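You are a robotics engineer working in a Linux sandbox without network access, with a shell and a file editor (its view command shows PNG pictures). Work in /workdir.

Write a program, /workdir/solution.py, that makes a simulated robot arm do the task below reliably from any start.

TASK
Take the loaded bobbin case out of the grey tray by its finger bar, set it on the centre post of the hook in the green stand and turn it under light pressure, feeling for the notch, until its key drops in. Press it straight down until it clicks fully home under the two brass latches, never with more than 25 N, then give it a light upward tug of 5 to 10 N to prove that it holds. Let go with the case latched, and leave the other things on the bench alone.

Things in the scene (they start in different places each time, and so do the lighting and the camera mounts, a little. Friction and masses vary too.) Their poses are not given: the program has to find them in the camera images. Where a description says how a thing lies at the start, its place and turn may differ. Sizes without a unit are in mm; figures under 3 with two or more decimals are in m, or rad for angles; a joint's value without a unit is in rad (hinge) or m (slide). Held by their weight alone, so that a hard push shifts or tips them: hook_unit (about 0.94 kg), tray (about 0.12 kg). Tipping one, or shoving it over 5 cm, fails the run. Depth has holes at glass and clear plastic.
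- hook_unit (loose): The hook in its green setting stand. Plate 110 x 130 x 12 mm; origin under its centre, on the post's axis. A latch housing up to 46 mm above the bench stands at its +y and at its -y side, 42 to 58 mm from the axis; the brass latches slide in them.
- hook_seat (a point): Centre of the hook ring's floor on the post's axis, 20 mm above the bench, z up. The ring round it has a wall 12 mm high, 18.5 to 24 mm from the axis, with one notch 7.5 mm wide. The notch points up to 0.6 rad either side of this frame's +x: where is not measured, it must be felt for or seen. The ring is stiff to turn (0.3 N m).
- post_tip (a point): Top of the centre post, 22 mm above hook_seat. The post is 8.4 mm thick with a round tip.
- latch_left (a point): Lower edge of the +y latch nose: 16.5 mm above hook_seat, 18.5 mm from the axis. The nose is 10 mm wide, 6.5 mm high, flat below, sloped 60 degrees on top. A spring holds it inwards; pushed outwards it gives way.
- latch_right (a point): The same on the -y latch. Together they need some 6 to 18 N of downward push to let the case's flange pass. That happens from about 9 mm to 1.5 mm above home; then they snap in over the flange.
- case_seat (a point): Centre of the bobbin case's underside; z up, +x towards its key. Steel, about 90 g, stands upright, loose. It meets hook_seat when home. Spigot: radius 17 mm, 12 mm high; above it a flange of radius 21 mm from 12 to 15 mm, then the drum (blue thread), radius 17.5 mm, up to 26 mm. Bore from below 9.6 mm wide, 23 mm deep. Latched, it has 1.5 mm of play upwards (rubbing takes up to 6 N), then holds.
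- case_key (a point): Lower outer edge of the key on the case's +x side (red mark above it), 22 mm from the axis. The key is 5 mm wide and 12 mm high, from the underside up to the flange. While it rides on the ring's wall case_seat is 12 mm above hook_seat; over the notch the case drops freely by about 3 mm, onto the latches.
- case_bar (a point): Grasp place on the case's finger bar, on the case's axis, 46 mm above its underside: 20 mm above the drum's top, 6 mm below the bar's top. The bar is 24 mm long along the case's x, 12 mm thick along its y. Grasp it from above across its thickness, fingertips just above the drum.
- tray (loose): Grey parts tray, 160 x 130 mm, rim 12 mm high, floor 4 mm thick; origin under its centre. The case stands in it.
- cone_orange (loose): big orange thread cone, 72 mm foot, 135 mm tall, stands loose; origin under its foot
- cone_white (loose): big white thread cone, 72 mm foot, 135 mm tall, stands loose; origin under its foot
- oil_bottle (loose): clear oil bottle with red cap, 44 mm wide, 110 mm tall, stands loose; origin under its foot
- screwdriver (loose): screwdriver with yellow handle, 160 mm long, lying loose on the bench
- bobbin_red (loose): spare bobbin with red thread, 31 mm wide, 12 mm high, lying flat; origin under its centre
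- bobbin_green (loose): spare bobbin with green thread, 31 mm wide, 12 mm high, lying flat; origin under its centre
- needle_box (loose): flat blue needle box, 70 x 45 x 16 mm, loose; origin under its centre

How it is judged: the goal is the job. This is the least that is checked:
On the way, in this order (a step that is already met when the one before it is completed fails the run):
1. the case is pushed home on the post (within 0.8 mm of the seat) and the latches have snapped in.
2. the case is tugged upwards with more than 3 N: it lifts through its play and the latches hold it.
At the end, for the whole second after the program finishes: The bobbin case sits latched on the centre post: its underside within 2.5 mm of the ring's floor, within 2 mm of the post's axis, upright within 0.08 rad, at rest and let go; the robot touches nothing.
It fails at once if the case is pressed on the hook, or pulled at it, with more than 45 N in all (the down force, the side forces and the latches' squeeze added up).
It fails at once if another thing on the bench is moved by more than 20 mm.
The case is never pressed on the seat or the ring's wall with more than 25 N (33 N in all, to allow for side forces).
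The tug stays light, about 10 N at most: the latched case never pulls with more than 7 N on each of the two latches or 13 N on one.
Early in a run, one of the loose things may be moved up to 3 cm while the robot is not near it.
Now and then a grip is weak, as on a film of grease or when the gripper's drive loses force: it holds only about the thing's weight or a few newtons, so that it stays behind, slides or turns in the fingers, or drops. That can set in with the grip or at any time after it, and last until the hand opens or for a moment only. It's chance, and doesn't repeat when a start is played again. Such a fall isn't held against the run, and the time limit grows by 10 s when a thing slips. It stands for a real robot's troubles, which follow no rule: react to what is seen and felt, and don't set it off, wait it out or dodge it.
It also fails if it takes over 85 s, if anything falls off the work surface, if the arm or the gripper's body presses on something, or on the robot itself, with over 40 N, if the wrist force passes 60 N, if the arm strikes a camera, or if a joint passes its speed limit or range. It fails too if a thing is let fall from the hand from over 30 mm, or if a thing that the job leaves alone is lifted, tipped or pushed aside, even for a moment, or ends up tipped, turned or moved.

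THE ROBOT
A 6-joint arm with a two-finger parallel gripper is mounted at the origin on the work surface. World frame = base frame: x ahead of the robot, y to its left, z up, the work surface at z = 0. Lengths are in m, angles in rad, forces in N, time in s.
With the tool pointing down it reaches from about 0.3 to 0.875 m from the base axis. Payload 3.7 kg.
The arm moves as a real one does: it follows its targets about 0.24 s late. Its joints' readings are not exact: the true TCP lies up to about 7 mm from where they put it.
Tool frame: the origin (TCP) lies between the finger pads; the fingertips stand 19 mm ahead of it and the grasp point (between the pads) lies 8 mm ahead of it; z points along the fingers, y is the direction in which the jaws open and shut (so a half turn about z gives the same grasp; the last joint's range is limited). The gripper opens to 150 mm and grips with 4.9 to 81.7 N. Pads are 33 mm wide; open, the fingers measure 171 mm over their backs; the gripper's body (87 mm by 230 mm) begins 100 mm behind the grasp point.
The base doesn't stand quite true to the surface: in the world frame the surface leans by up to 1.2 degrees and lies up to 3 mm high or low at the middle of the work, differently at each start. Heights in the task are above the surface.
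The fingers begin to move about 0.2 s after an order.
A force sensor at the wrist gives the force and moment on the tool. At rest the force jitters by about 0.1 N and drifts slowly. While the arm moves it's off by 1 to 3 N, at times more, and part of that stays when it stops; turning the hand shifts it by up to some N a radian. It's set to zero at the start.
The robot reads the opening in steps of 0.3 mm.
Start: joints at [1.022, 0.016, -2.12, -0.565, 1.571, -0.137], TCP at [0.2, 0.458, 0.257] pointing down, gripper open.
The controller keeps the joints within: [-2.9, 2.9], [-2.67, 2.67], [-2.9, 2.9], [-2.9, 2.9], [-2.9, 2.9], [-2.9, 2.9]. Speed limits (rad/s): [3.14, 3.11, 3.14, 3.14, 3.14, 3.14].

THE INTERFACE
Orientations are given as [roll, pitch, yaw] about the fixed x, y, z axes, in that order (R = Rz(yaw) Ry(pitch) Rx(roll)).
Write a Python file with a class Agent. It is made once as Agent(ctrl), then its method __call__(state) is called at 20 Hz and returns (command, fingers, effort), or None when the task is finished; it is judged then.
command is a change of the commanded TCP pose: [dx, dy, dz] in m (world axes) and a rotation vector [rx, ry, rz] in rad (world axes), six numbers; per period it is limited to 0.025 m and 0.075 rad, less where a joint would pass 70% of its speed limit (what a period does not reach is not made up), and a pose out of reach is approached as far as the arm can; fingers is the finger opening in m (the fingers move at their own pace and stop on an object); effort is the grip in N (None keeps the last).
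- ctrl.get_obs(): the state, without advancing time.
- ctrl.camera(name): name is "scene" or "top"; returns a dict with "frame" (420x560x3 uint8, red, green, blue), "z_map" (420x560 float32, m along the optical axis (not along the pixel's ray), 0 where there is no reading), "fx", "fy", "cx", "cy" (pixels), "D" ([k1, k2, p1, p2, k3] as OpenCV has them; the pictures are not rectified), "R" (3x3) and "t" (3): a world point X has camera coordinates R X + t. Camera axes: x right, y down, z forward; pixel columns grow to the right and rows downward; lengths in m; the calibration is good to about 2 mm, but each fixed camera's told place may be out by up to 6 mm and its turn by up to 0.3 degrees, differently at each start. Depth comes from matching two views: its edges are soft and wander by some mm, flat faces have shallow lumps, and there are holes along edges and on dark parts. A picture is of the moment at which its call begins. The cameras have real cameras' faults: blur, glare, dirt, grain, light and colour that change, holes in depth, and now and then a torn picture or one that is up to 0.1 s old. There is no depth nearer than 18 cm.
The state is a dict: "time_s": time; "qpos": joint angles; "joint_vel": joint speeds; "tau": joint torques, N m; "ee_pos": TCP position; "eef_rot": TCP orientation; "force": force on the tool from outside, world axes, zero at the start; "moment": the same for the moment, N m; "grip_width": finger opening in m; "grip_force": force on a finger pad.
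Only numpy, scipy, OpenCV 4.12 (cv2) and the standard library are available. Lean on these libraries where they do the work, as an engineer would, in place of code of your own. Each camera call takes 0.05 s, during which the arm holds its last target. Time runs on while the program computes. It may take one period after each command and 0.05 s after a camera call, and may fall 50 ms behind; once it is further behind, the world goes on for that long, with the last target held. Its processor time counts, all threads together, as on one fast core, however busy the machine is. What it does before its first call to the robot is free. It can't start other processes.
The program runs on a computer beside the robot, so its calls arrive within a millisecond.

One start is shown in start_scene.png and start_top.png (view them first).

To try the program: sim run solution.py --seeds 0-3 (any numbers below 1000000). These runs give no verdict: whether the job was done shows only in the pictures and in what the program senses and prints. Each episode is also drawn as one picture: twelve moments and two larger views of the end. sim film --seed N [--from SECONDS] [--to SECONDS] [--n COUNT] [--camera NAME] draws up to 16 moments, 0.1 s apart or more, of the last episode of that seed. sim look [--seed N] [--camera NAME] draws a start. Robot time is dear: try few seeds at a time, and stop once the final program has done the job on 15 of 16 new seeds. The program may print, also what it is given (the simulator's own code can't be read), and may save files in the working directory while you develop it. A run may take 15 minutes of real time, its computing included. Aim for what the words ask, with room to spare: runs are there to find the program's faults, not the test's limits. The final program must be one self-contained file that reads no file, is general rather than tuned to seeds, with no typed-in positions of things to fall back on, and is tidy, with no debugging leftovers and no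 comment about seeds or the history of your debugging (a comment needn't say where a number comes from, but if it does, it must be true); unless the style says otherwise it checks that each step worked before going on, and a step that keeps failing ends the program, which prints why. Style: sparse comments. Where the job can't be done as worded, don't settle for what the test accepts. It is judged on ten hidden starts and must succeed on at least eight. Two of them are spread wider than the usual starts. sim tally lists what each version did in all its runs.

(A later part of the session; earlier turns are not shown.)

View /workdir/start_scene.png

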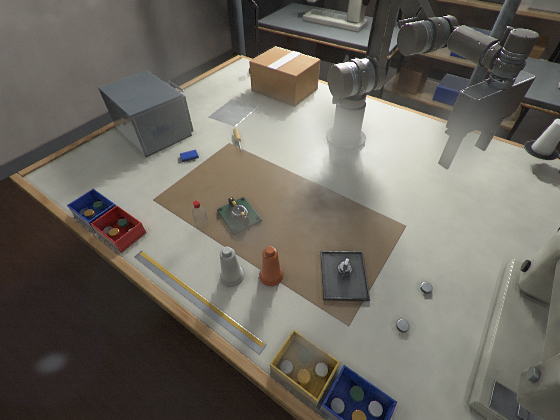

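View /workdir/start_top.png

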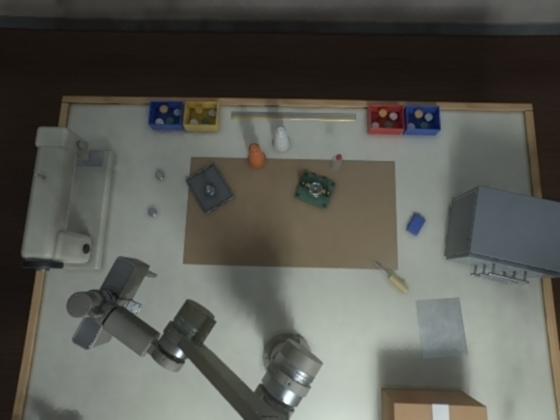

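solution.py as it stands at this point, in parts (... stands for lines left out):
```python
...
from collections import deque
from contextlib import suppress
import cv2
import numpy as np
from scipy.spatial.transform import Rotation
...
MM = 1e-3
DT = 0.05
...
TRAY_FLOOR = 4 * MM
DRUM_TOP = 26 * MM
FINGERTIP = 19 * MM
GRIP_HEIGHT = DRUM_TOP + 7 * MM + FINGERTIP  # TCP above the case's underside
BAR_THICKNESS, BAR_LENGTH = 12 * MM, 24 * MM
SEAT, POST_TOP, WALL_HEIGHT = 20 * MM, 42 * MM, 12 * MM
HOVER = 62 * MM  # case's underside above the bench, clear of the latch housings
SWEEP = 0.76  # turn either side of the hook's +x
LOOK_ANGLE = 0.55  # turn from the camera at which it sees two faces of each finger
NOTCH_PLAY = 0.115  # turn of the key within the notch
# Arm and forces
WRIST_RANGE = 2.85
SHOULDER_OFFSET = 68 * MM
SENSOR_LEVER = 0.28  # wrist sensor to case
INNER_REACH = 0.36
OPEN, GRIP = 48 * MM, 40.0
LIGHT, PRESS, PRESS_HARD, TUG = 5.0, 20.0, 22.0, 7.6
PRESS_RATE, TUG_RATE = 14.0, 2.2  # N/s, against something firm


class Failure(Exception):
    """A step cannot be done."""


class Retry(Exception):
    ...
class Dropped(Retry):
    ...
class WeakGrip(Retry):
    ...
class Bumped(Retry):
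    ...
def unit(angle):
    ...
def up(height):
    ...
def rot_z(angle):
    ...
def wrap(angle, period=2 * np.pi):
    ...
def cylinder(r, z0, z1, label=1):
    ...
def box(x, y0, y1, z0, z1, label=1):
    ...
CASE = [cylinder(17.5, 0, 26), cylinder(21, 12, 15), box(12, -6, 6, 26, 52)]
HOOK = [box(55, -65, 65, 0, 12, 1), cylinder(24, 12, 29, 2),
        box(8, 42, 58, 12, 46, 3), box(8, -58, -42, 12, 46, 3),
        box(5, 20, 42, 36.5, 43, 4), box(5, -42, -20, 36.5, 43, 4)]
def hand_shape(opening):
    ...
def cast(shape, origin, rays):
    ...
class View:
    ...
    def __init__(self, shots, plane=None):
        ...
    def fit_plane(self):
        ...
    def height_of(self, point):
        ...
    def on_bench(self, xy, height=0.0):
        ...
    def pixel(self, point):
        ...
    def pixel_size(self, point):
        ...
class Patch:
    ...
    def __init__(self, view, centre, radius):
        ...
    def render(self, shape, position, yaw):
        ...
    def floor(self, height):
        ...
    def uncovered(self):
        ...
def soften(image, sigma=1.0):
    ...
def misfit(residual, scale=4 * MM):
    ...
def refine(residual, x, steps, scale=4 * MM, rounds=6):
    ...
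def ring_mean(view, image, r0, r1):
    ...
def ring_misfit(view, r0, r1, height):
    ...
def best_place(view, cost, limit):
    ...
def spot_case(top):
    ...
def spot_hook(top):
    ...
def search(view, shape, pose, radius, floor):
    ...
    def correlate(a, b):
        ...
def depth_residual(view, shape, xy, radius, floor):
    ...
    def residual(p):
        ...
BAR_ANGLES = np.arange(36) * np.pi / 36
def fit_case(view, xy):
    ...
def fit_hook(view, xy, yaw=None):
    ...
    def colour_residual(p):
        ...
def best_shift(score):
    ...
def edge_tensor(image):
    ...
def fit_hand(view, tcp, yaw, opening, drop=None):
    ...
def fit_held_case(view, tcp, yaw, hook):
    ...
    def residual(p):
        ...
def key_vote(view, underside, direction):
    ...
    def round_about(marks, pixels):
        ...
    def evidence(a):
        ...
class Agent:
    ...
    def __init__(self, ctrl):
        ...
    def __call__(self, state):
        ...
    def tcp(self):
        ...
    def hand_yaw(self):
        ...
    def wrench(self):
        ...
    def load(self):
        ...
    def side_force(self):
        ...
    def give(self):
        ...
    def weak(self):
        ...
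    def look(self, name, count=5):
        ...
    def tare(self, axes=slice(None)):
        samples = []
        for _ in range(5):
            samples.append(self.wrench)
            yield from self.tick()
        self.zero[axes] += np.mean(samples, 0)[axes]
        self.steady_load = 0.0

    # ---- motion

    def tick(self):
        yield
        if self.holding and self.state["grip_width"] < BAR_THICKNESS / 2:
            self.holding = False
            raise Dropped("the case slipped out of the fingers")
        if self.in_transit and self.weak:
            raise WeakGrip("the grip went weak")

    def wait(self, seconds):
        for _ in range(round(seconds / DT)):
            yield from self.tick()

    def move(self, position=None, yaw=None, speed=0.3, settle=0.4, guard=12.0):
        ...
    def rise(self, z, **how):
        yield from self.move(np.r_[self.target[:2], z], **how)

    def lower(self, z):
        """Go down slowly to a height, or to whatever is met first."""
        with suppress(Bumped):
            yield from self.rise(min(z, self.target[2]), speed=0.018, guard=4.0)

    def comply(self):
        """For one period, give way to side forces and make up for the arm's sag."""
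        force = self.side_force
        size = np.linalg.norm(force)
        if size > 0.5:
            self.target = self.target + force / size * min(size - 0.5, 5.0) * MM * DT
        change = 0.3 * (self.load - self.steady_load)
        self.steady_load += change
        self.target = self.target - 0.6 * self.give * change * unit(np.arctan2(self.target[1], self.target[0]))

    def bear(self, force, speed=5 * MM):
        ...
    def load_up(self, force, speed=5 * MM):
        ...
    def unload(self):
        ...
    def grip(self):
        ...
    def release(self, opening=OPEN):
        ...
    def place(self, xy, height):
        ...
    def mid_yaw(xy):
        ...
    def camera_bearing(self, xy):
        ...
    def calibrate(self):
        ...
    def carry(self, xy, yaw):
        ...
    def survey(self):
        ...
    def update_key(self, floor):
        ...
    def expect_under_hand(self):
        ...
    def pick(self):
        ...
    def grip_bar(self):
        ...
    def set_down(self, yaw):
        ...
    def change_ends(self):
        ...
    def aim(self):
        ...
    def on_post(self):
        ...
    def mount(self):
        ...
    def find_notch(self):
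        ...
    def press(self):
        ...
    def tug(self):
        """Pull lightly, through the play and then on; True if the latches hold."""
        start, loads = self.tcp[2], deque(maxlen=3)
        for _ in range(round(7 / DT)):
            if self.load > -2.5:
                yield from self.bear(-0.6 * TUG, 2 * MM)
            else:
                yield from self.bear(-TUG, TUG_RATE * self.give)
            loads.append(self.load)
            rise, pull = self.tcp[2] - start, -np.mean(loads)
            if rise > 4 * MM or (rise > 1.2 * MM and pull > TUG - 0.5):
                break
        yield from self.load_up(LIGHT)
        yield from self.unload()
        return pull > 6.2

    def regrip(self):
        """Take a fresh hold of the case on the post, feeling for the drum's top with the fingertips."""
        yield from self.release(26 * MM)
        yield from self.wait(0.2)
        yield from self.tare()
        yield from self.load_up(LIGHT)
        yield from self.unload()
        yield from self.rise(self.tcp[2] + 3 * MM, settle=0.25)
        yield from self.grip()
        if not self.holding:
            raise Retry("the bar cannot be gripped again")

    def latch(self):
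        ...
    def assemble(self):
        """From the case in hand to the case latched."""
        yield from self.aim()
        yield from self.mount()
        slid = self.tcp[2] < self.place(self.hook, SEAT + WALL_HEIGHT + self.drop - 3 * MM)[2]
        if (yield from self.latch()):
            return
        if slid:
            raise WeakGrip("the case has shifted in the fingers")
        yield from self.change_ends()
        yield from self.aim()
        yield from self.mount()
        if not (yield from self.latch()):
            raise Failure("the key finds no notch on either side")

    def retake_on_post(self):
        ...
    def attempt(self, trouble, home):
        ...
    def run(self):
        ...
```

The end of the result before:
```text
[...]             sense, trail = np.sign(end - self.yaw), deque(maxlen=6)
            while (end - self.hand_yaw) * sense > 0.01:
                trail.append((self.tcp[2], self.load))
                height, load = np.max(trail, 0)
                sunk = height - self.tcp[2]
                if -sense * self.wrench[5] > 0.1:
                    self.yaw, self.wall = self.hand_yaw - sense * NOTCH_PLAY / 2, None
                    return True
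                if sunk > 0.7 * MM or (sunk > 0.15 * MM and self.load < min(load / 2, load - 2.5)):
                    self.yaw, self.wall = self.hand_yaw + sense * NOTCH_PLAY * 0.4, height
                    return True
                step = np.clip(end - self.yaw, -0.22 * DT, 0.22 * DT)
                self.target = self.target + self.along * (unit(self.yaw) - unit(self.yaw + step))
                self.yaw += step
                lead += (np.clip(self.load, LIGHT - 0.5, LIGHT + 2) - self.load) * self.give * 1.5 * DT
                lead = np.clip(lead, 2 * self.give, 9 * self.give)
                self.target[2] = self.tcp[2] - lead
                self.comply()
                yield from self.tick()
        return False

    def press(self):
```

```bash
cd /workdir; sed -i 's/SEAT + WALL_HEIGHT + self.drop - 3 \* MM/SEAT + WALL_HEIGHT + self.drop - 4.5 * MM/' solution.py; sim run solution.py --seeds 100-107
```

```text
seed 100: ran (36.12 s, 0.72 s of it while the program computed)
  peaks (forces smoothed over 0.04 s; joint_speed as a share of its limit): {'wrist_N': 20.79, 'joint_speed': 0.4}
  printed:
    Done: pressed with up to 21.9 N; the latches held a tug of 9.4 N.
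seed 101: ran (40.19 s, 0.69 s of it while the program computed)
  peaks (forces smoothed over 0.04 s; joint_speed as a share of its limit): {'wrist_N': 18.38, 'joint_speed': 0.36}
  printed:
    Done: pressed with up to 19.5 N; the latches held a tug of 9.2 N.
seed 102: ran (42.98 s, 0.68 s of it while the program computed)
  peaks (forces smoothed over 0.04 s; joint_speed as a share of its limit): {'wrist_N': 18.46, 'joint_speed': 0.55}
  printed:
    Done: pressed with up to 19.3 N; the latches held a tug of 9.0 N.
seed 103: ran (34.94 s, 0.69 s of it while the program computed)
  peaks (forces smoothed over 0.04 s; joint_speed as a share of its limit): {'wrist_N': 19.11, 'joint_speed': 0.41}
  printed:
    Done: pressed with up to 19.4 N; the latches held a tug of 9.6 N.
seed 104: ran (63.78 s, 0.92 s of it while the program computed)
  peaks (forces smoothed over 0.04 s; joint_speed as a share of its limit): {'wrist_N': 19.06, 'joint_speed': 0.44}
  printed:
    Done: pressed with up to 19.7 N; the latches held a tug of 9.9 N.
seed 105: ran (37.33 s, 0.62 s of it while the program computed)
  peaks (forces smoothed over 0.04 s; joint_speed as a share of its limit): {'wrist_N': 19.38, 'joint_speed': 0.43}
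  printed:
    Done: pressed with up to 20.5 N; the latches held a tug of 9.3 N.
seed 106: ran (41.58 s, 0.73 s of it while the program computed)
  peaks (forces smoothed over 0.04 s; joint_speed as a share of its limit): {'wrist_N': 18.33, 'joint_speed': 0.44}
  printed:
    Done: pressed with up to 19.7 N; the latches held a tug of 9.3 N.
seed 107: ran (39.23 s, 0.72 s of it while the program computed)
  peaks (forces smoothed over 0.04 s; joint_speed as a share of its limit): {'wrist_N': 18.7, 'joint_speed': 0.41}
  printed:
    Done: pressed with up to 19.7 N; the latches held a tug of 7.8 N.
seed 100 drawn, picture: /workdir/pics/film_36_100.png
seed 101 drawn, picture: /workdir/pics/film_36_101.png
seed 102 drawn, picture: /workdir/pics/film_36_102.png
seed 103 drawn, picture: /workdir/pics/film_36_103.png
seed 104 drawn, picture: /workdir/pics/film_36_104.png
seed 105 drawn, picture: /workdir/pics/film_36_105.png
seed 106 drawn, picture: /workdir/pics/film_36_106.png
seed 107 drawn, picture: /workdir/pics/film_36_107.png
8 run
```

```bash
cd /workdir; python3 - <<'E'
import pickle,numpy as np
np.set_printoptions(suppress=True,precision=1,linewidth=260)
for id in('7668','6444','5313'):
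  L,V,N=pickle.load(open('/workdir/data/r%s.pk'%id,'rb'))
  i=max(k for k in range(1,len(L)) if L[k]['tag']=='tug' and L[k-1]['tag']!='tug'); S=L[i-6:i+40]; print(id,np.hypot(*S[0]['ee_pos'][:2]))
  r=S[0]['ee_pos']*[1,1,0]; r/=np.linalg.norm(r)
  print(' z   ',np.array([l['ee_pos'][2]-S[0]['ee_pos'][2] for l in S])*1e3)
  print(' cmd ',np.array([l['cmd'][2]-S[0]['ee_pos'][2] for l in S])*1e3)
  print(' cmdr',np.array([(l['cmd']-S[0]['ee_pos'])@r for l in S])*1e3)
  print(' load',np.array([l['w'][2] for l in S]))
  print(' side',np.array([l['side']@r for l in S]))
E
```

View /workdir/pics/film_36_104.png

```text
7668 0.4744491815122265
 z    [ 0.  -0.  -0.  -0.  -0.  -0.  -0.   0.   0.   0.   0.1  0.2  0.4  0.6  0.9  1.   1.1  1.1  1.2  1.3  1.4  1.4  1.5  1.5  1.6  1.6  1.6  1.6  1.6  1.6  1.7  1.7  1.7  1.8  1.9  1.9  1.9  1.9  1.7  1.6  1.5  1.5  1.3  1.2  0.9  0.7]
 cmd  [ 0.1  0.3  0.4  0.5  0.5  0.6  0.7  0.8  0.9  1.   1.1  1.1  1.2  1.3  1.4  1.5  1.5  1.6  1.7  1.7  1.8  1.8  1.8  1.8  1.8  1.9  1.9  1.9  1.9  1.9  1.6  1.4  1.1  0.9  0.6  0.4  0.1 -0.1 -0.4 -0.6 -0.8 -1.1 -1.3 -1.6 -1.8 -2.1]
 cmdr [-0.   0.2  0.4  0.6  0.8  1.   1.2  1.3  1.4  1.5  1.5  1.5  1.6  1.6  1.6  1.6  1.6  1.6  1.6  1.5  1.5  1.5  1.5  1.5  1.6  1.7  1.8  1.9  1.9  2.   2.1  2.1  2.2  2.2  2.2  2.3  2.3  2.3  2.3  2.1  1.9  1.7  1.4  1.2  1.1  1. ]
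 load [ 5.   5.3  4.6  3.6  3.   1.9  1.4  0.9  0.5  0.1  0.   0.1 -0.4  0.  -0.1 -0.1 -0.4 -0.4 -0.4 -0.5 -0.6 -1.6 -2.4 -3.6 -4.6 -5.5 -6.1 -6.4 -6.8 -7.6 -8.4 -8.7 -8.9 -9.1 -8.9 -9.5 -9.3 -9.1 -8.7 -5.  -3.  -1.2  0.5  0.7  0.3  0.4]
 side [ 3.2  3.3  3.2  3.   2.9  2.7  2.5  2.   1.3  0.6  0.1  0.   0.   0.   0.  -0.7 -0.6 -1.  -1.2 -1.5 -1.7 -1.5 -1.2 -0.9 -0.5 -0.3 -0.3 -0.4 -0.6 -0.4 -0.1 -0.1 -0.  -0.   0.   0.1  0.  -0.  -0.1 -1.2 -1.4 -1.9 -2.3 -2.3 -2.3 -1.6]
6444 0.4535961911257717
 z    [ 0.  -0.  -0.  -0.  -0.  -0.  -0.   0.   0.   0.1  0.1  0.3  0.5  0.7  0.9  1.   1.   1.1  1.2  1.3  1.3  1.4  1.4  1.5  1.5  1.5  1.5  1.5  1.5  1.6  1.6  1.6  1.7  1.7  1.8  1.8  1.7  1.6  1.5  1.4  1.3  1.2  1.   0.8  0.5  0.3]
 cmd  [-0.1  0.   0.1  0.2  0.3  0.3  0.4  0.4  0.5  0.6  0.7  0.8  0.9  0.9  1.   1.1  1.2  1.2  1.3  1.4  1.4  1.4  1.4  1.4  1.4  1.5  1.5  1.5  1.5  1.2  1.   0.7  0.5  0.2 -0.  -0.3 -0.5 -0.7 -1.  -1.2 -1.5 -1.7 -2.  -2.2 -2.5 -2.7]
 cmdr [-0.1  0.1  0.2  0.4  0.6  0.8  0.9  1.1  1.2  1.2  1.3  1.3  1.3  1.3  1.3  1.3  1.3  1.3  1.2  1.2  1.2  1.2  1.2  1.3  1.4  1.5  1.5  1.6  1.6  1.7  1.8  1.8  1.9  1.9  1.9  2.   2.   2.   1.8  1.6  1.3  1.1  0.9  0.7  0.6  0.6]
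 load [ 5.3  5.   4.2  3.5  2.6  1.7  0.7 -0.1 -0.2 -0.1 -0.   0.2  0.  -0.1 -0.   0.   0.  -0.1 -0.2 -0.5 -1.2 -2.  -3.1 -4.2 -4.9 -5.8 -6.  -6.4 -7.2 -7.9 -8.6 -8.9 -9.1 -9.  -8.9 -9.3 -8.8 -8.5 -4.3 -2.4 -0.6  0.4  0.6  0.5  0.4  0. ]
 side [ 3.4  2.9  2.9  2.7  2.6  2.4  2.2  1.9  1.1  0.3 -0.  -0.  -0.  -0.  -0.3 -0.6 -0.8 -1.  -1.2 -1.4 -1.2 -1.  -0.8 -0.4 -0.3 -0.2 -0.3 -0.5 -0.4 -0.4 -0.4 -0.4 -0.4 -0.3 -0.3 -0.4 -0.3 -0.4 -1.5 -1.7 -2.2 -2.4 -2.4 -2.3 -1.5 -0.4]
5313 0.5240791831997234
 z    [ 0.  -0.  -0.  -0.  -0.  -0.   0.   0.   0.1  0.1  0.2  0.5  0.7  1.   1.2  1.2  1.3  1.3  1.4  1.4  1.5  1.5  1.5  1.5  1.5  1.5  1.6  1.6  1.6  1.7  1.8  1.9  1.9  2.   1.9  1.8  1.6  1.5  1.4  1.3  1.2  1.1  0.9  0.7  0.4  0.1]
 cmd  [-0.   0.1  0.3  0.3  0.4  0.5  0.6  0.7  0.8  0.9  1.   1.1  1.2  1.3  1.4  1.5  1.5  1.5  1.5  1.5  1.5  1.6  1.6  1.6  1.6  1.7  1.6  1.4  1.1  0.9  0.6  0.4  0.1 -0.1 -0.4 -0.6 -0.9 -1.1 -1.4 -1.6 -1.8 -2.1 -2.3 -2.6 -2.8 -3.1]
 cmdr [-0.4 -0.3 -0.1  0.1  0.2  0.4  0.6  0.8  0.9  0.9  0.9  1.   1.   1.   1.   1.   1.1  1.1  1.2  1.3  1.4  1.4  1.5  1.5  1.6  1.7  1.8  1.8  1.9  2.   2.   2.   2.   2.1  2.1  2.1  2.1  1.9  1.7  1.5  1.3  1.1  0.9  0.8  0.8  0.7]
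 load [ 5.7  5.4  4.6  3.6  2.5  1.7  0.7 -0.1 -0.   0.2  0.  -0.1  0.3  0.3  0.1 -0.1 -1.3 -1.9 -2.9 -3.5 -3.7 -4.1 -4.4 -4.7 -5.7 -6.6 -7.2 -7.7 -7.8 -8.3 -8.3 -8.5 -8.3 -8.8 -8.7 -8.3 -7.7 -5.  -3.4 -2.1 -0.4  0.6  0.2  0.4  0.3  0.5]
 side [ 2.4  2.3  2.3  2.1  2.   1.9  1.8  1.6  0.8  0.1  0.   0.1  0.1  0.1 -0.5 -0.5 -0.2 -0.   0.1  0.1 -0.  -0.2 -0.6 -0.7 -0.6 -0.4 -0.3 -0.3 -0.3 -0.2 -0.1 -0.1 -0.  -0.  -0.2 -0.2 -0.3 -1.1 -1.  -1.3 -1.7 -1.7 -1.7 -1.3 -0.   0. ]
```

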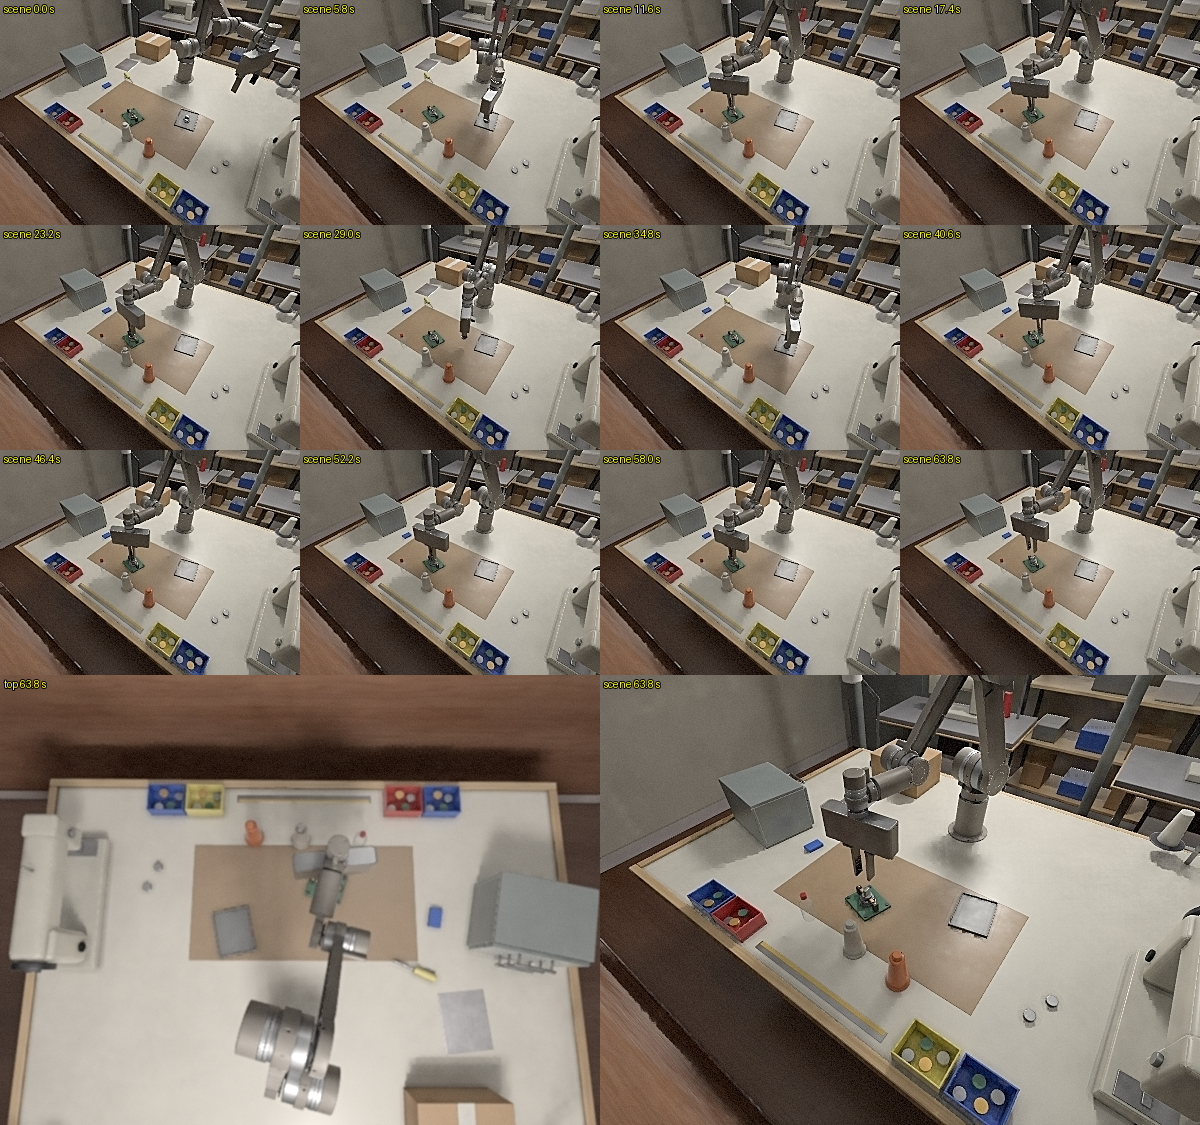

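```bash
cd /workdir; cat > tugx.py <<'E'

_L = Agent
class Agent(_L):
    def tug(s):
        np.set_printoptions(suppress=True, precision=1, linewidth=400)
        for kp, v0, sag in ((.06, .8, 0), (.1, .8, 0), (.1, 1.0, 1), (.14, 1.0, 0)):
            start, loads, before, rec, zs = s.tcp[2], deque(maxlen=3), 0.0, [], []
            for _ in range(140):
                loads.append(s.load); pull = -np.mean(loads); rise = s.tcp[2] - start
                speed = np.clip(.2 * (TUG - pull), 0, v0) * MM
                p = max(pull, 0)
                s.target = s.target + up(speed * DT - kp * MM * (p - before)); before = p
                if not sag: s.steady_load = s.load
                s.comply(); yield from s.tick(); rec.append(s.load); zs.append(rise * 1e3)
                if rise > 4 * MM or (rise > 1.2 * MM and pull > TUG - .5): break
            n = len(rec)
            for _ in range(12):
                yield from s.bear(LIGHT); rec.append(s.load); zs.append((s.tcp[2] - start) * 1e3)
            print(kp, v0, sag, n * DT, min(rec)); print(np.array(rec[::2])); print(np.array(zs[::2]))
            yield from s.load_up(PRESS, PRESS_RATE * s.give); yield from s.unload()
        return True
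E
cat solution.py devtail.py tugx.py > inj.py; sim run inj.py --seeds 14 | grep -v 'fit_\|vote\|>'
```

```text
seed 14: ran (59.63 s, 0.62 s of it while the program computed)
  peaks (forces smoothed over 0.04 s; joint_speed as a share of its limit): {'wrist_N': 19.35, 'joint_speed': 0.44}
  printed:
    ID 7668
    0.06 0.8 0 2.0500000000000003 -7.68495242765581
    [ 0.1 -0.8 -0.4 -0.5 -0.5 -0.7 -0.8 -0.6 -0.6 -0.6 -1.3 -2.3 -3.1 -4.2 -5.2 -5.8 -6.2 -6.5 -6.9 -7.  -7.4 -7.7 -7.5 -7.6 -4.6 -0.2  0.1]
    [0.  0.  0.1 0.3 0.7 0.9 1.1 1.1 1.2 1.3 1.4 1.4 1.5 1.5 1.6 1.6 1.6 1.6 1.6 1.6 1.6 1.6 1.6 1.6 1.6 1.4 1. ]
    0.1 0.8 0 2.6500000000000004 -7.79365477549809
    [ 0.5 -0.3 -0.7 -0.4 -0.4 -0.4 -0.5 -0.4 -0.5 -0.6 -0.7 -1.2 -2.1 -2.7 -3.1 -3.7 -4.2 -5.1 -5.7 -5.8 -6.1 -6.2 -6.4 -6.8 -6.9 -7.2 -7.5 -7.2 -7.2 -7.8 -4.3 -0.5 -0.4]
    [0.  0.  0.  0.1 0.4 0.7 0.9 1.  1.1 1.2 1.3 1.4 1.4 1.5 1.5 1.5 1.5 1.6 1.6 1.6 1.6 1.6 1.6 1.6 1.6 1.6 1.6 1.6 1.6 1.6 1.6 1.3 0.9]
    0.1 1.0 1 2.3000000000000003 -9.023379504085662
    [ 1.  -0.3 -0.4 -0.3 -0.4 -0.8 -1.  -0.8 -1.1 -1.2 -1.  -3.1 -5.  -5.7 -5.8 -5.7 -5.9 -5.9 -6.  -6.  -6.4 -6.9 -7.3 -8.3 -8.9 -8.4 -4.5 -0.8  0. ]
    [0.  0.  0.  0.1 0.5 0.8 0.9 1.  1.  1.1 1.3 1.5 1.5 1.6 1.6 1.6 1.6 1.6 1.6 1.6 1.6 1.6 1.6 1.7 1.7 1.7 1.6 1.4 1.1]
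    0.14 1.0 0 2.1 -7.8297181437328165
    [ 0.8 -0.7 -0.9 -0.7 -0.6 -0.6 -0.7 -0.8 -1.  -0.9 -0.9 -2.2 -3.6 -4.1 -4.2 -4.3 -4.  -4.3 -5.1 -7.1 -7.1 -7.2 -7.  -7.8 -4.  -0.4 -0.2]
    [0.  0.  0.  0.1 0.4 0.7 0.9 1.  1.2 1.3 1.4 1.4 1.5 1.5 1.6 1.6 1.6 1.6 1.6 1.6 1.6 1.6 1.6 1.6 1.6 1.4 0.9]
    Done: pressed with up to 19.7 N; the latches held a tug of 9.0 N.
seed 14 drawn, picture: /workdir/pics/film_37_14.png
1 run
```

```bash
cd /workdir; python3 - <<'E'
s=open('solution.py').read()
def rep(a,b,n=1):
    global s
    assert s.count(a)==n,a
    s=s.replace(a,b)
def cut(a,b,new):
    global s
    i=s.index(a); j=s.index(b,i); s=s[:i]+new+s[j:]
rep("PRESS_RATE, TUG_RATE = 14.0, 2.2  # N/s","PRESS_RATE = 14.0  # N/s")
rep('''    def comply(self):
        """For one period, give way to side forces and make up for the arm's sag."""''','''    def comply(self, sag=0.6):
        """For one period, give way to side forces and make up for a share of the arm's outward sag."""''')
rep("- 0.6 * self.give * change","- sag * self.give * change")
cut("        start, loads = self.tcp[2], deque(maxlen=3)","    def regrip",'''        start, loads, pull = self.tcp[2], deque(maxlen=3), 0.0
        for _ in range(round(9 / DT)):
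            loads.append(self.load)
            before, pull, rise = pull, max(-np.mean(loads), 0.0), self.tcp[2] - start
            if rise > 4 * MM or (rise > 1.2 * MM and pull > TUG - 0.5):
                break
            # The servo builds force even on a fixed target, so the target yields as the pull grows.
            speed = np.clip(0.2 * (TUG - pull), 0, 0.8) * MM
            self.target = self.target + up(speed * DT - 0.07 * MM * (pull - before))
            self.comply(sag=0.0)
            yield from self.tick()
        yield from self.load_up(LIGHT)
        yield from self.unload()
        return pull > 6.2 and rise > 0.8 * MM

''')
rep("        yield from self.tick()\n        self.peak_press, self.peak_pull = max(self.peak_press, self.load), max(self.peak_pull, -self.load)\n","        yield from self.tick()\n")
rep("    def tick(self):\n        yield\n","    def tick(self):\n        yield\n        self.peak_press, self.peak_pull = max(self.peak_press, self.load), max(self.peak_pull, -self.load)\n")
open('solution.py','w').write(s)
E
sim run solution.py --seeds 200-207 | grep -v drawn
```

```text
seed 200: ran (34.09 s, 0.74 s of it while the program computed)
  peaks (forces smoothed over 0.04 s; joint_speed as a share of its limit): {'wrist_N': 18.55, 'joint_speed': 0.32}
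  printed:
    Done: pressed with up to 19.4 N; the latches held a tug of 7.6 N.
seed 201: ran (39.61 s, 0.71 s of it while the program computed)
  peaks (forces smoothed over 0.04 s; joint_speed as a share of its limit): {'wrist_N': 18.91, 'joint_speed': 0.46}
  printed:
    Done: pressed with up to 19.8 N; the latches held a tug of 8.2 N.
seed 202: ran (39.49 s, 0.74 s of it while the program computed)
  peaks (forces smoothed over 0.04 s; joint_speed as a share of its limit): {'wrist_N': 18.5, 'joint_speed': 0.38}
  printed:
    Done: pressed with up to 19.2 N; the latches held a tug of 7.7 N.
seed 203: ran (33.69 s, 0.74 s of it while the program computed)
  peaks (forces smoothed over 0.04 s; joint_speed as a share of its limit): {'wrist_N': 19.16, 'joint_speed': 0.25}
  printed:
    Done: pressed with up to 20.2 N; the latches held a tug of 8.7 N.
seed 204: ran (67.55 s, 0.8 s of it while the program computed)
  peaks (forces smoothed over 0.04 s; joint_speed as a share of its limit): {'wrist_N': 18.38, 'joint_speed': 0.44}
  printed:
    Done: pressed with up to 19.8 N; the latches held a tug of 8.0 N.
seed 205: ran (47.83 s, 0.68 s of it while the program computed)
  peaks (forces smoothed over 0.04 s; joint_speed as a share of its limit): {'wrist_N': 19.02, 'joint_speed': 0.43}
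  printed:
    Trouble: the grip went weak.
    Done: pressed with up to 19.8 N; the latches held a tug of 7.8 N.
seed 206: ran (38.51 s, 0.66 s of it while the program computed)
  peaks (forces smoothed over 0.04 s; joint_speed as a share of its limit): {'wrist_N': 19.28, 'joint_speed': 0.53}
  printed:
    Done: pressed with up to 20.5 N; the latches held a tug of 8.7 N.
seed 207: ran (57.64 s, 0.79 s of it while the program computed)
  peaks (forces smoothed over 0.04 s; joint_speed as a share of its limit): {'wrist_N': 18.36, 'joint_speed': 0.54}
  printed:
    Trouble: the grip went weak.
    Done: pressed with up to 19.3 N; the latches held a tug of 7.7 N.
8 run
```

```bash
cd /workdir; sim run solution.py --seeds 208-215 | grep -v drawn; sim tally | tail -4; ls -t pics | head -16 | grep 204
```

```text
seed 208: ran (37.74 s, 0.74 s of it while the program computed)
  peaks (forces smoothed over 0.04 s; joint_speed as a share of its limit): {'wrist_N': 21.82, 'joint_speed': 0.44}
  printed:
    Done: pressed with up to 23.3 N; the latches held a tug of 9.6 N.
seed 209: ran (40.48 s, 0.73 s of it while the program computed)
  peaks (forces smoothed over 0.04 s; joint_speed as a share of its limit): {'wrist_N': 18.96, 'joint_speed': 0.44}
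  printed:
    Done: pressed with up to 20.4 N; the latches held a tug of 8.2 N.
seed 210: ran (35.92 s, 0.77 s of it while the program computed)
  peaks (forces smoothed over 0.04 s; joint_speed as a share of its limit): {'wrist_N': 19.4, 'joint_speed': 0.41}
  printed:
    Done: pressed with up to 20.6 N; the latches held a tug of 8.6 N.
seed 211: ran (34.72 s, 0.72 s of it while the program computed)
  peaks (forces smoothed over 0.04 s; joint_speed as a share of its limit): {'wrist_N': 21.8, 'joint_speed': 0.28}
  printed:
    Done: pressed with up to 23.4 N; the latches held a tug of 8.8 N.
seed 212: ran (37.82 s, 0.72 s of it while the program computed)
  peaks (forces smoothed over 0.04 s; joint_speed as a share of its limit): {'wrist_N': 17.98, 'joint_speed': 0.33}
  printed:
    Done: pressed with up to 19.4 N; the latches held a tug of 8.5 N.
seed 213: ran (40.24 s, 0.69 s of it while the program computed)
  peaks (forces smoothed over 0.04 s; joint_speed as a share of its limit): {'wrist_N': 19.06, 'joint_speed': 0.44}
  printed:
    Done: pressed with up to 20.3 N; the latches held a tug of 7.8 N.
seed 214: ran (34.63 s, 0.72 s of it while the program computed)
  peaks (forces smoothed over 0.04 s; joint_speed as a share of its limit): {'wrist_N': 18.82, 'joint_speed': 0.28}
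  printed:
    Done: pressed with up to 20.1 N; the latches held a tug of 8.4 N.
seed 215: ran (66.43 s, 0.83 s of it while the program computed)
  peaks (forces smoothed over 0.04 s; joint_speed as a share of its limit): {'wrist_N': 19.09, 'joint_speed': 0.44}
  printed:
    Done: pressed with up to 20.1 N; the latches held a tug of 8.3 N.
8 run
version 14, inj_post.py: 1 runs, on seeds 15; peak wrist force 22 N, highest fall 2 mm, largest shift of a thing to be left alone 0 mm
version 15, solution.py: 8 runs, on seeds 100-107; peak wrist force 21 N, highest fall 0 mm, largest shift of a thing to be left alone 0 mm
version 16, inj.py: 1 runs, on seeds 14; peak wrist force 19 N, highest fall 0 mm, largest shift of a thing to be left alone 0 mm
version 17, solution.py as it stands: 16 runs, on seeds 200-215; peak wrist force 22 N, highest fall 0 mm, largest shift of a thing to be left alone 0 mm
film_45_204.png
```

```bash
cd /workdir; python3 - <<'E'
import cv2,glob,numpy as np
f=lambda s:cv2.imread(sorted(glob.glob('pics/film_*_%d.png'%s))[-1])
cv2.imwrite('pics/z.png',np.vstack([f(204)[:675],f(215)[:675]]))
E=[cv2.resize(f(s)[800:1000,760:1040],None,fx=1.6,fy=1.6,interpolation=cv2.INTER_CUBIC) for s in range(200,216)]
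cv2.imwrite('pics/a.png',np.vstack([np.hstack(E[i:i+4]) for i in range(0,16,4)]))
E
python3 -m py_compile solution.py; grep -n "open(\|seed\|pickle" solution.py; grep -n "#" solution.py | wc -l; wc -l solution.py; sim tally | cut -c1-170 | head -14
```

View /workdir/pics/z.png

View /workdir/pics/a.png

```text
25
923 solution.py
versions 1-5: 16 runs
version 6, dev.py: 4 runs, on seeds 4-7; peak wrist force 22 N, highest fall 0 mm, largest shift of a thing to be left alone 0 mm
version 7, inj_key.py: 1 runs, on seeds 8; peak wrist force 18 N, highest fall 0 mm, largest shift of a thing to be left alone 0 mm
version 8, inj_tug.py: 1 runs, on seeds 9; peak wrist force 21 N, highest fall 0 mm, largest shift of a thing to be left alone 0 mm
version 9, inj_drop.py: 1 runs, on seeds 10; peak wrist force 26 N, highest fall 33 mm, largest shift of a thing to be left alone 0 mm
version 10, inj_sweep.py: 1 runs, on seeds 11; peak wrist force 20 N, highest fall 0 mm, largest shift of a thing to be left alone 0 mm
version 11, inj_skew.py: 1 runs, on seeds 12; peak wrist force 18 N, highest fall 0 mm, largest shift of a thing to be left alone 0 mm
version 12, inj_tug.py: 1 runs, on seeds 13; peak wrist force 20 N, highest fall 0 mm, largest shift of a thing to be left alone 0 mm
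version 13, inj_weak.py: 1 runs, on seeds 14; peak wrist force 18 N, highest fall 0 mm, largest shift of a thing to be left alone 0 mm
version 14, inj_post.py: 1 runs, on seeds 15; peak wrist force 22 N, highest fall 2 mm, largest shift of a thing to be left alone 0 mm
version 15, solution.py: 8 runs, on seeds 100-107; peak wrist force 21 N, highest fall 0 mm, largest shift of a thing to be left alone 0 mm
version 16, inj.py: 1 runs, on seeds 14; peak wrist force 19 N, highest fall 0 mm, largest shift of a thing to be left alone 0 mm
version 17, solution.py as it stands: 16 runs, on seeds 200-215; peak wrist force 22 N, highest fall 0 mm, largest shift of a thing to be left alone 0 mm
```

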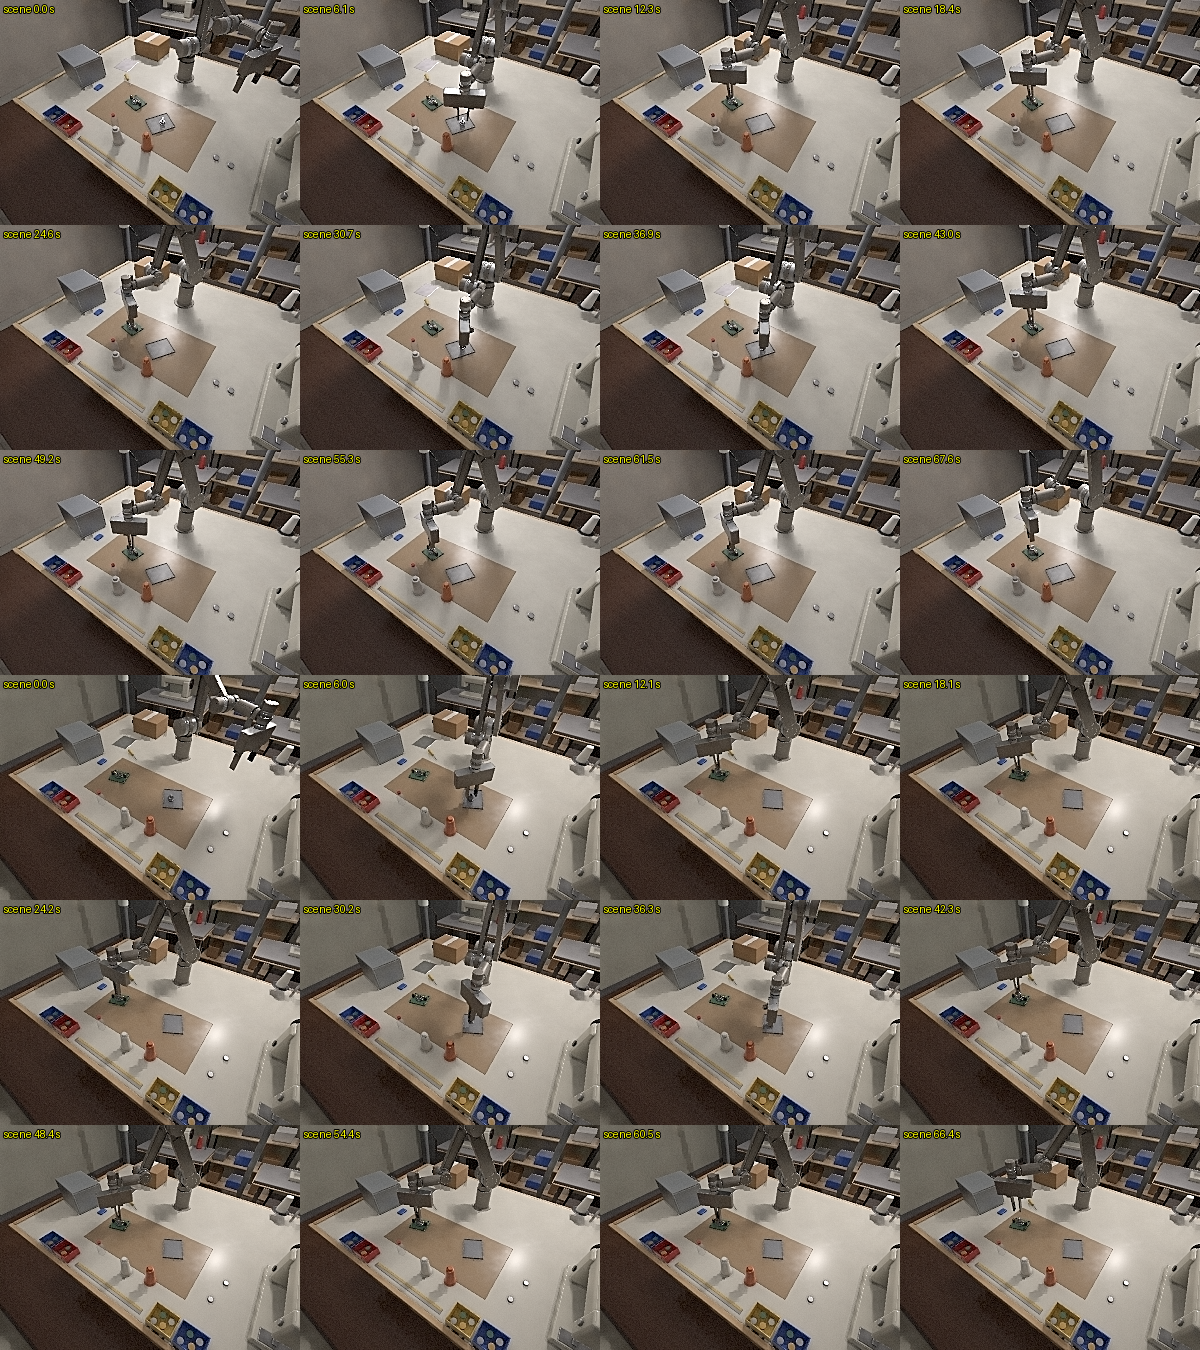

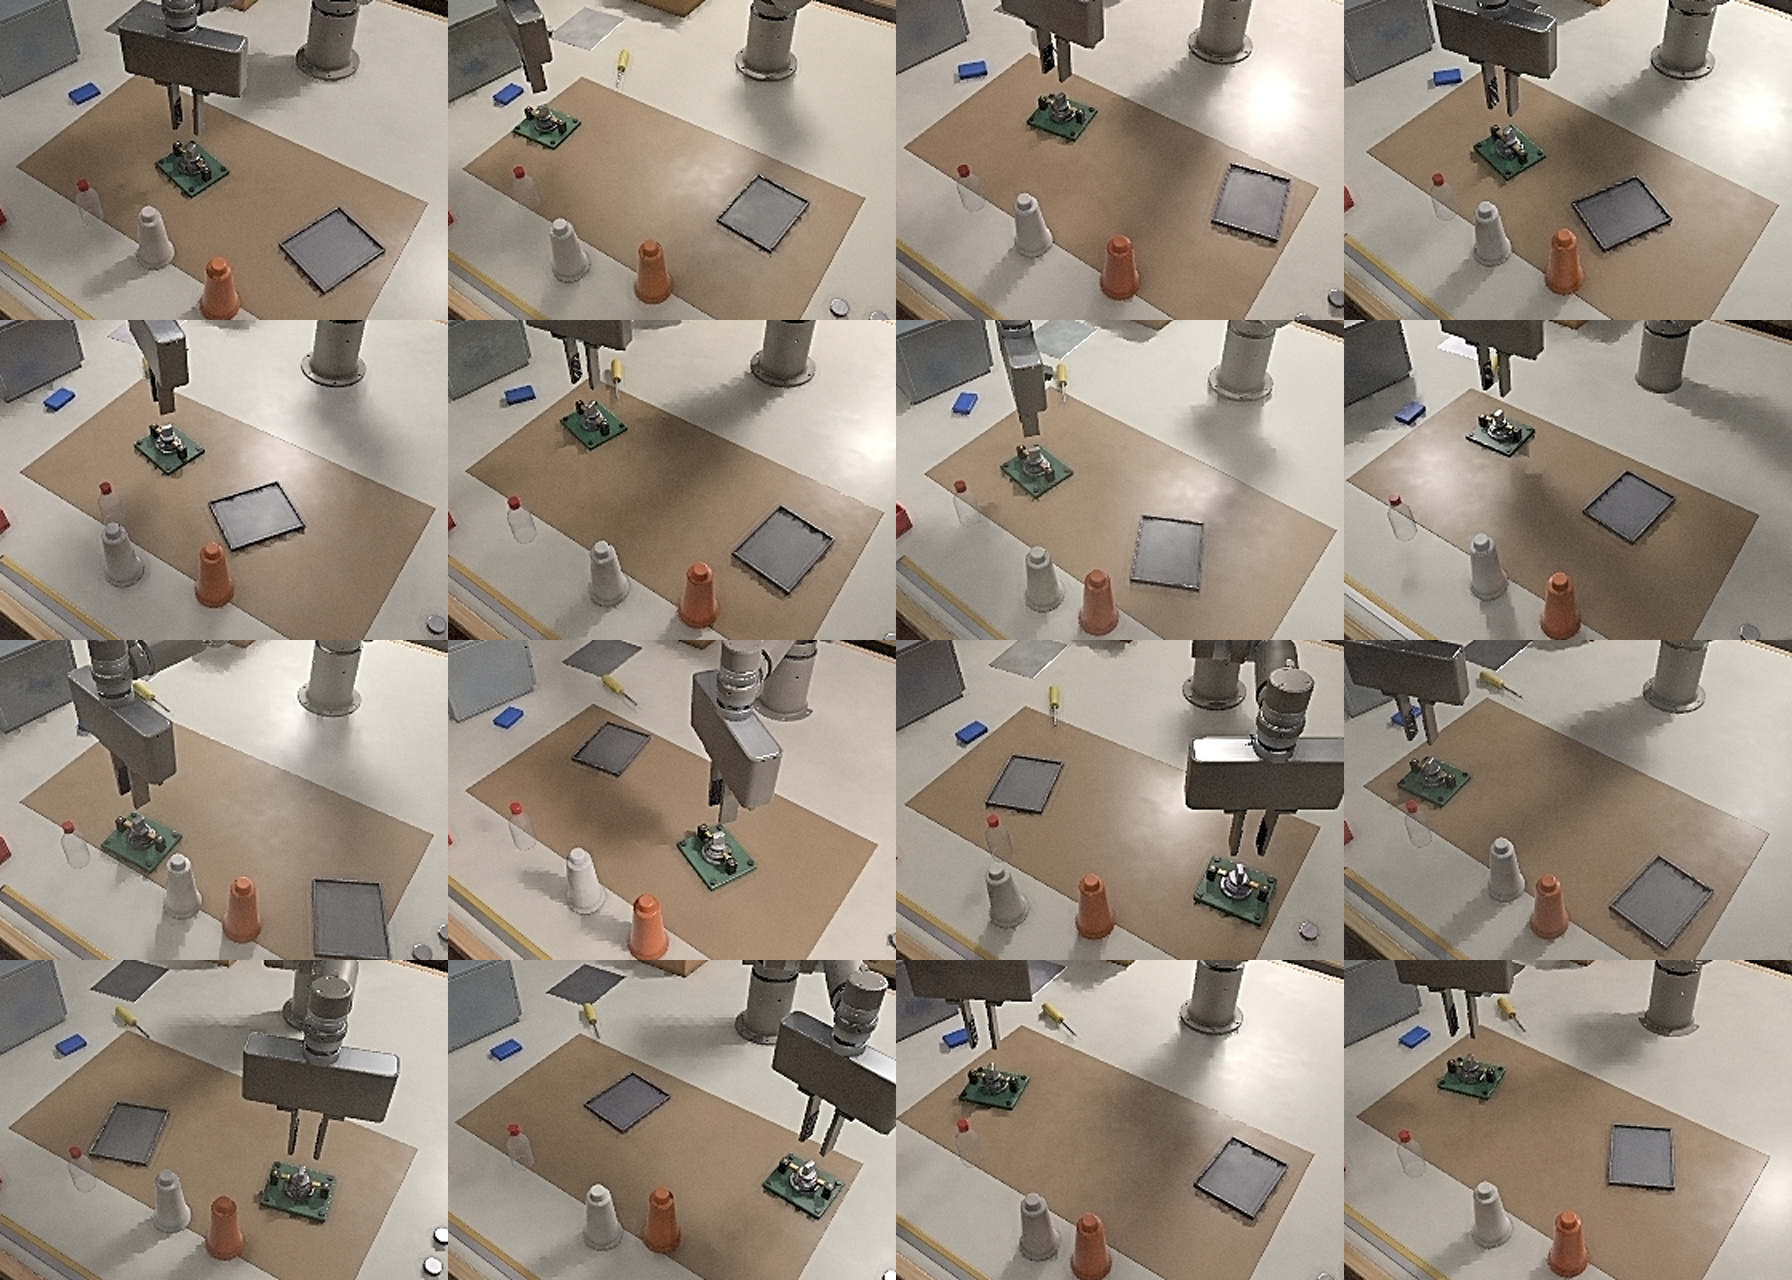

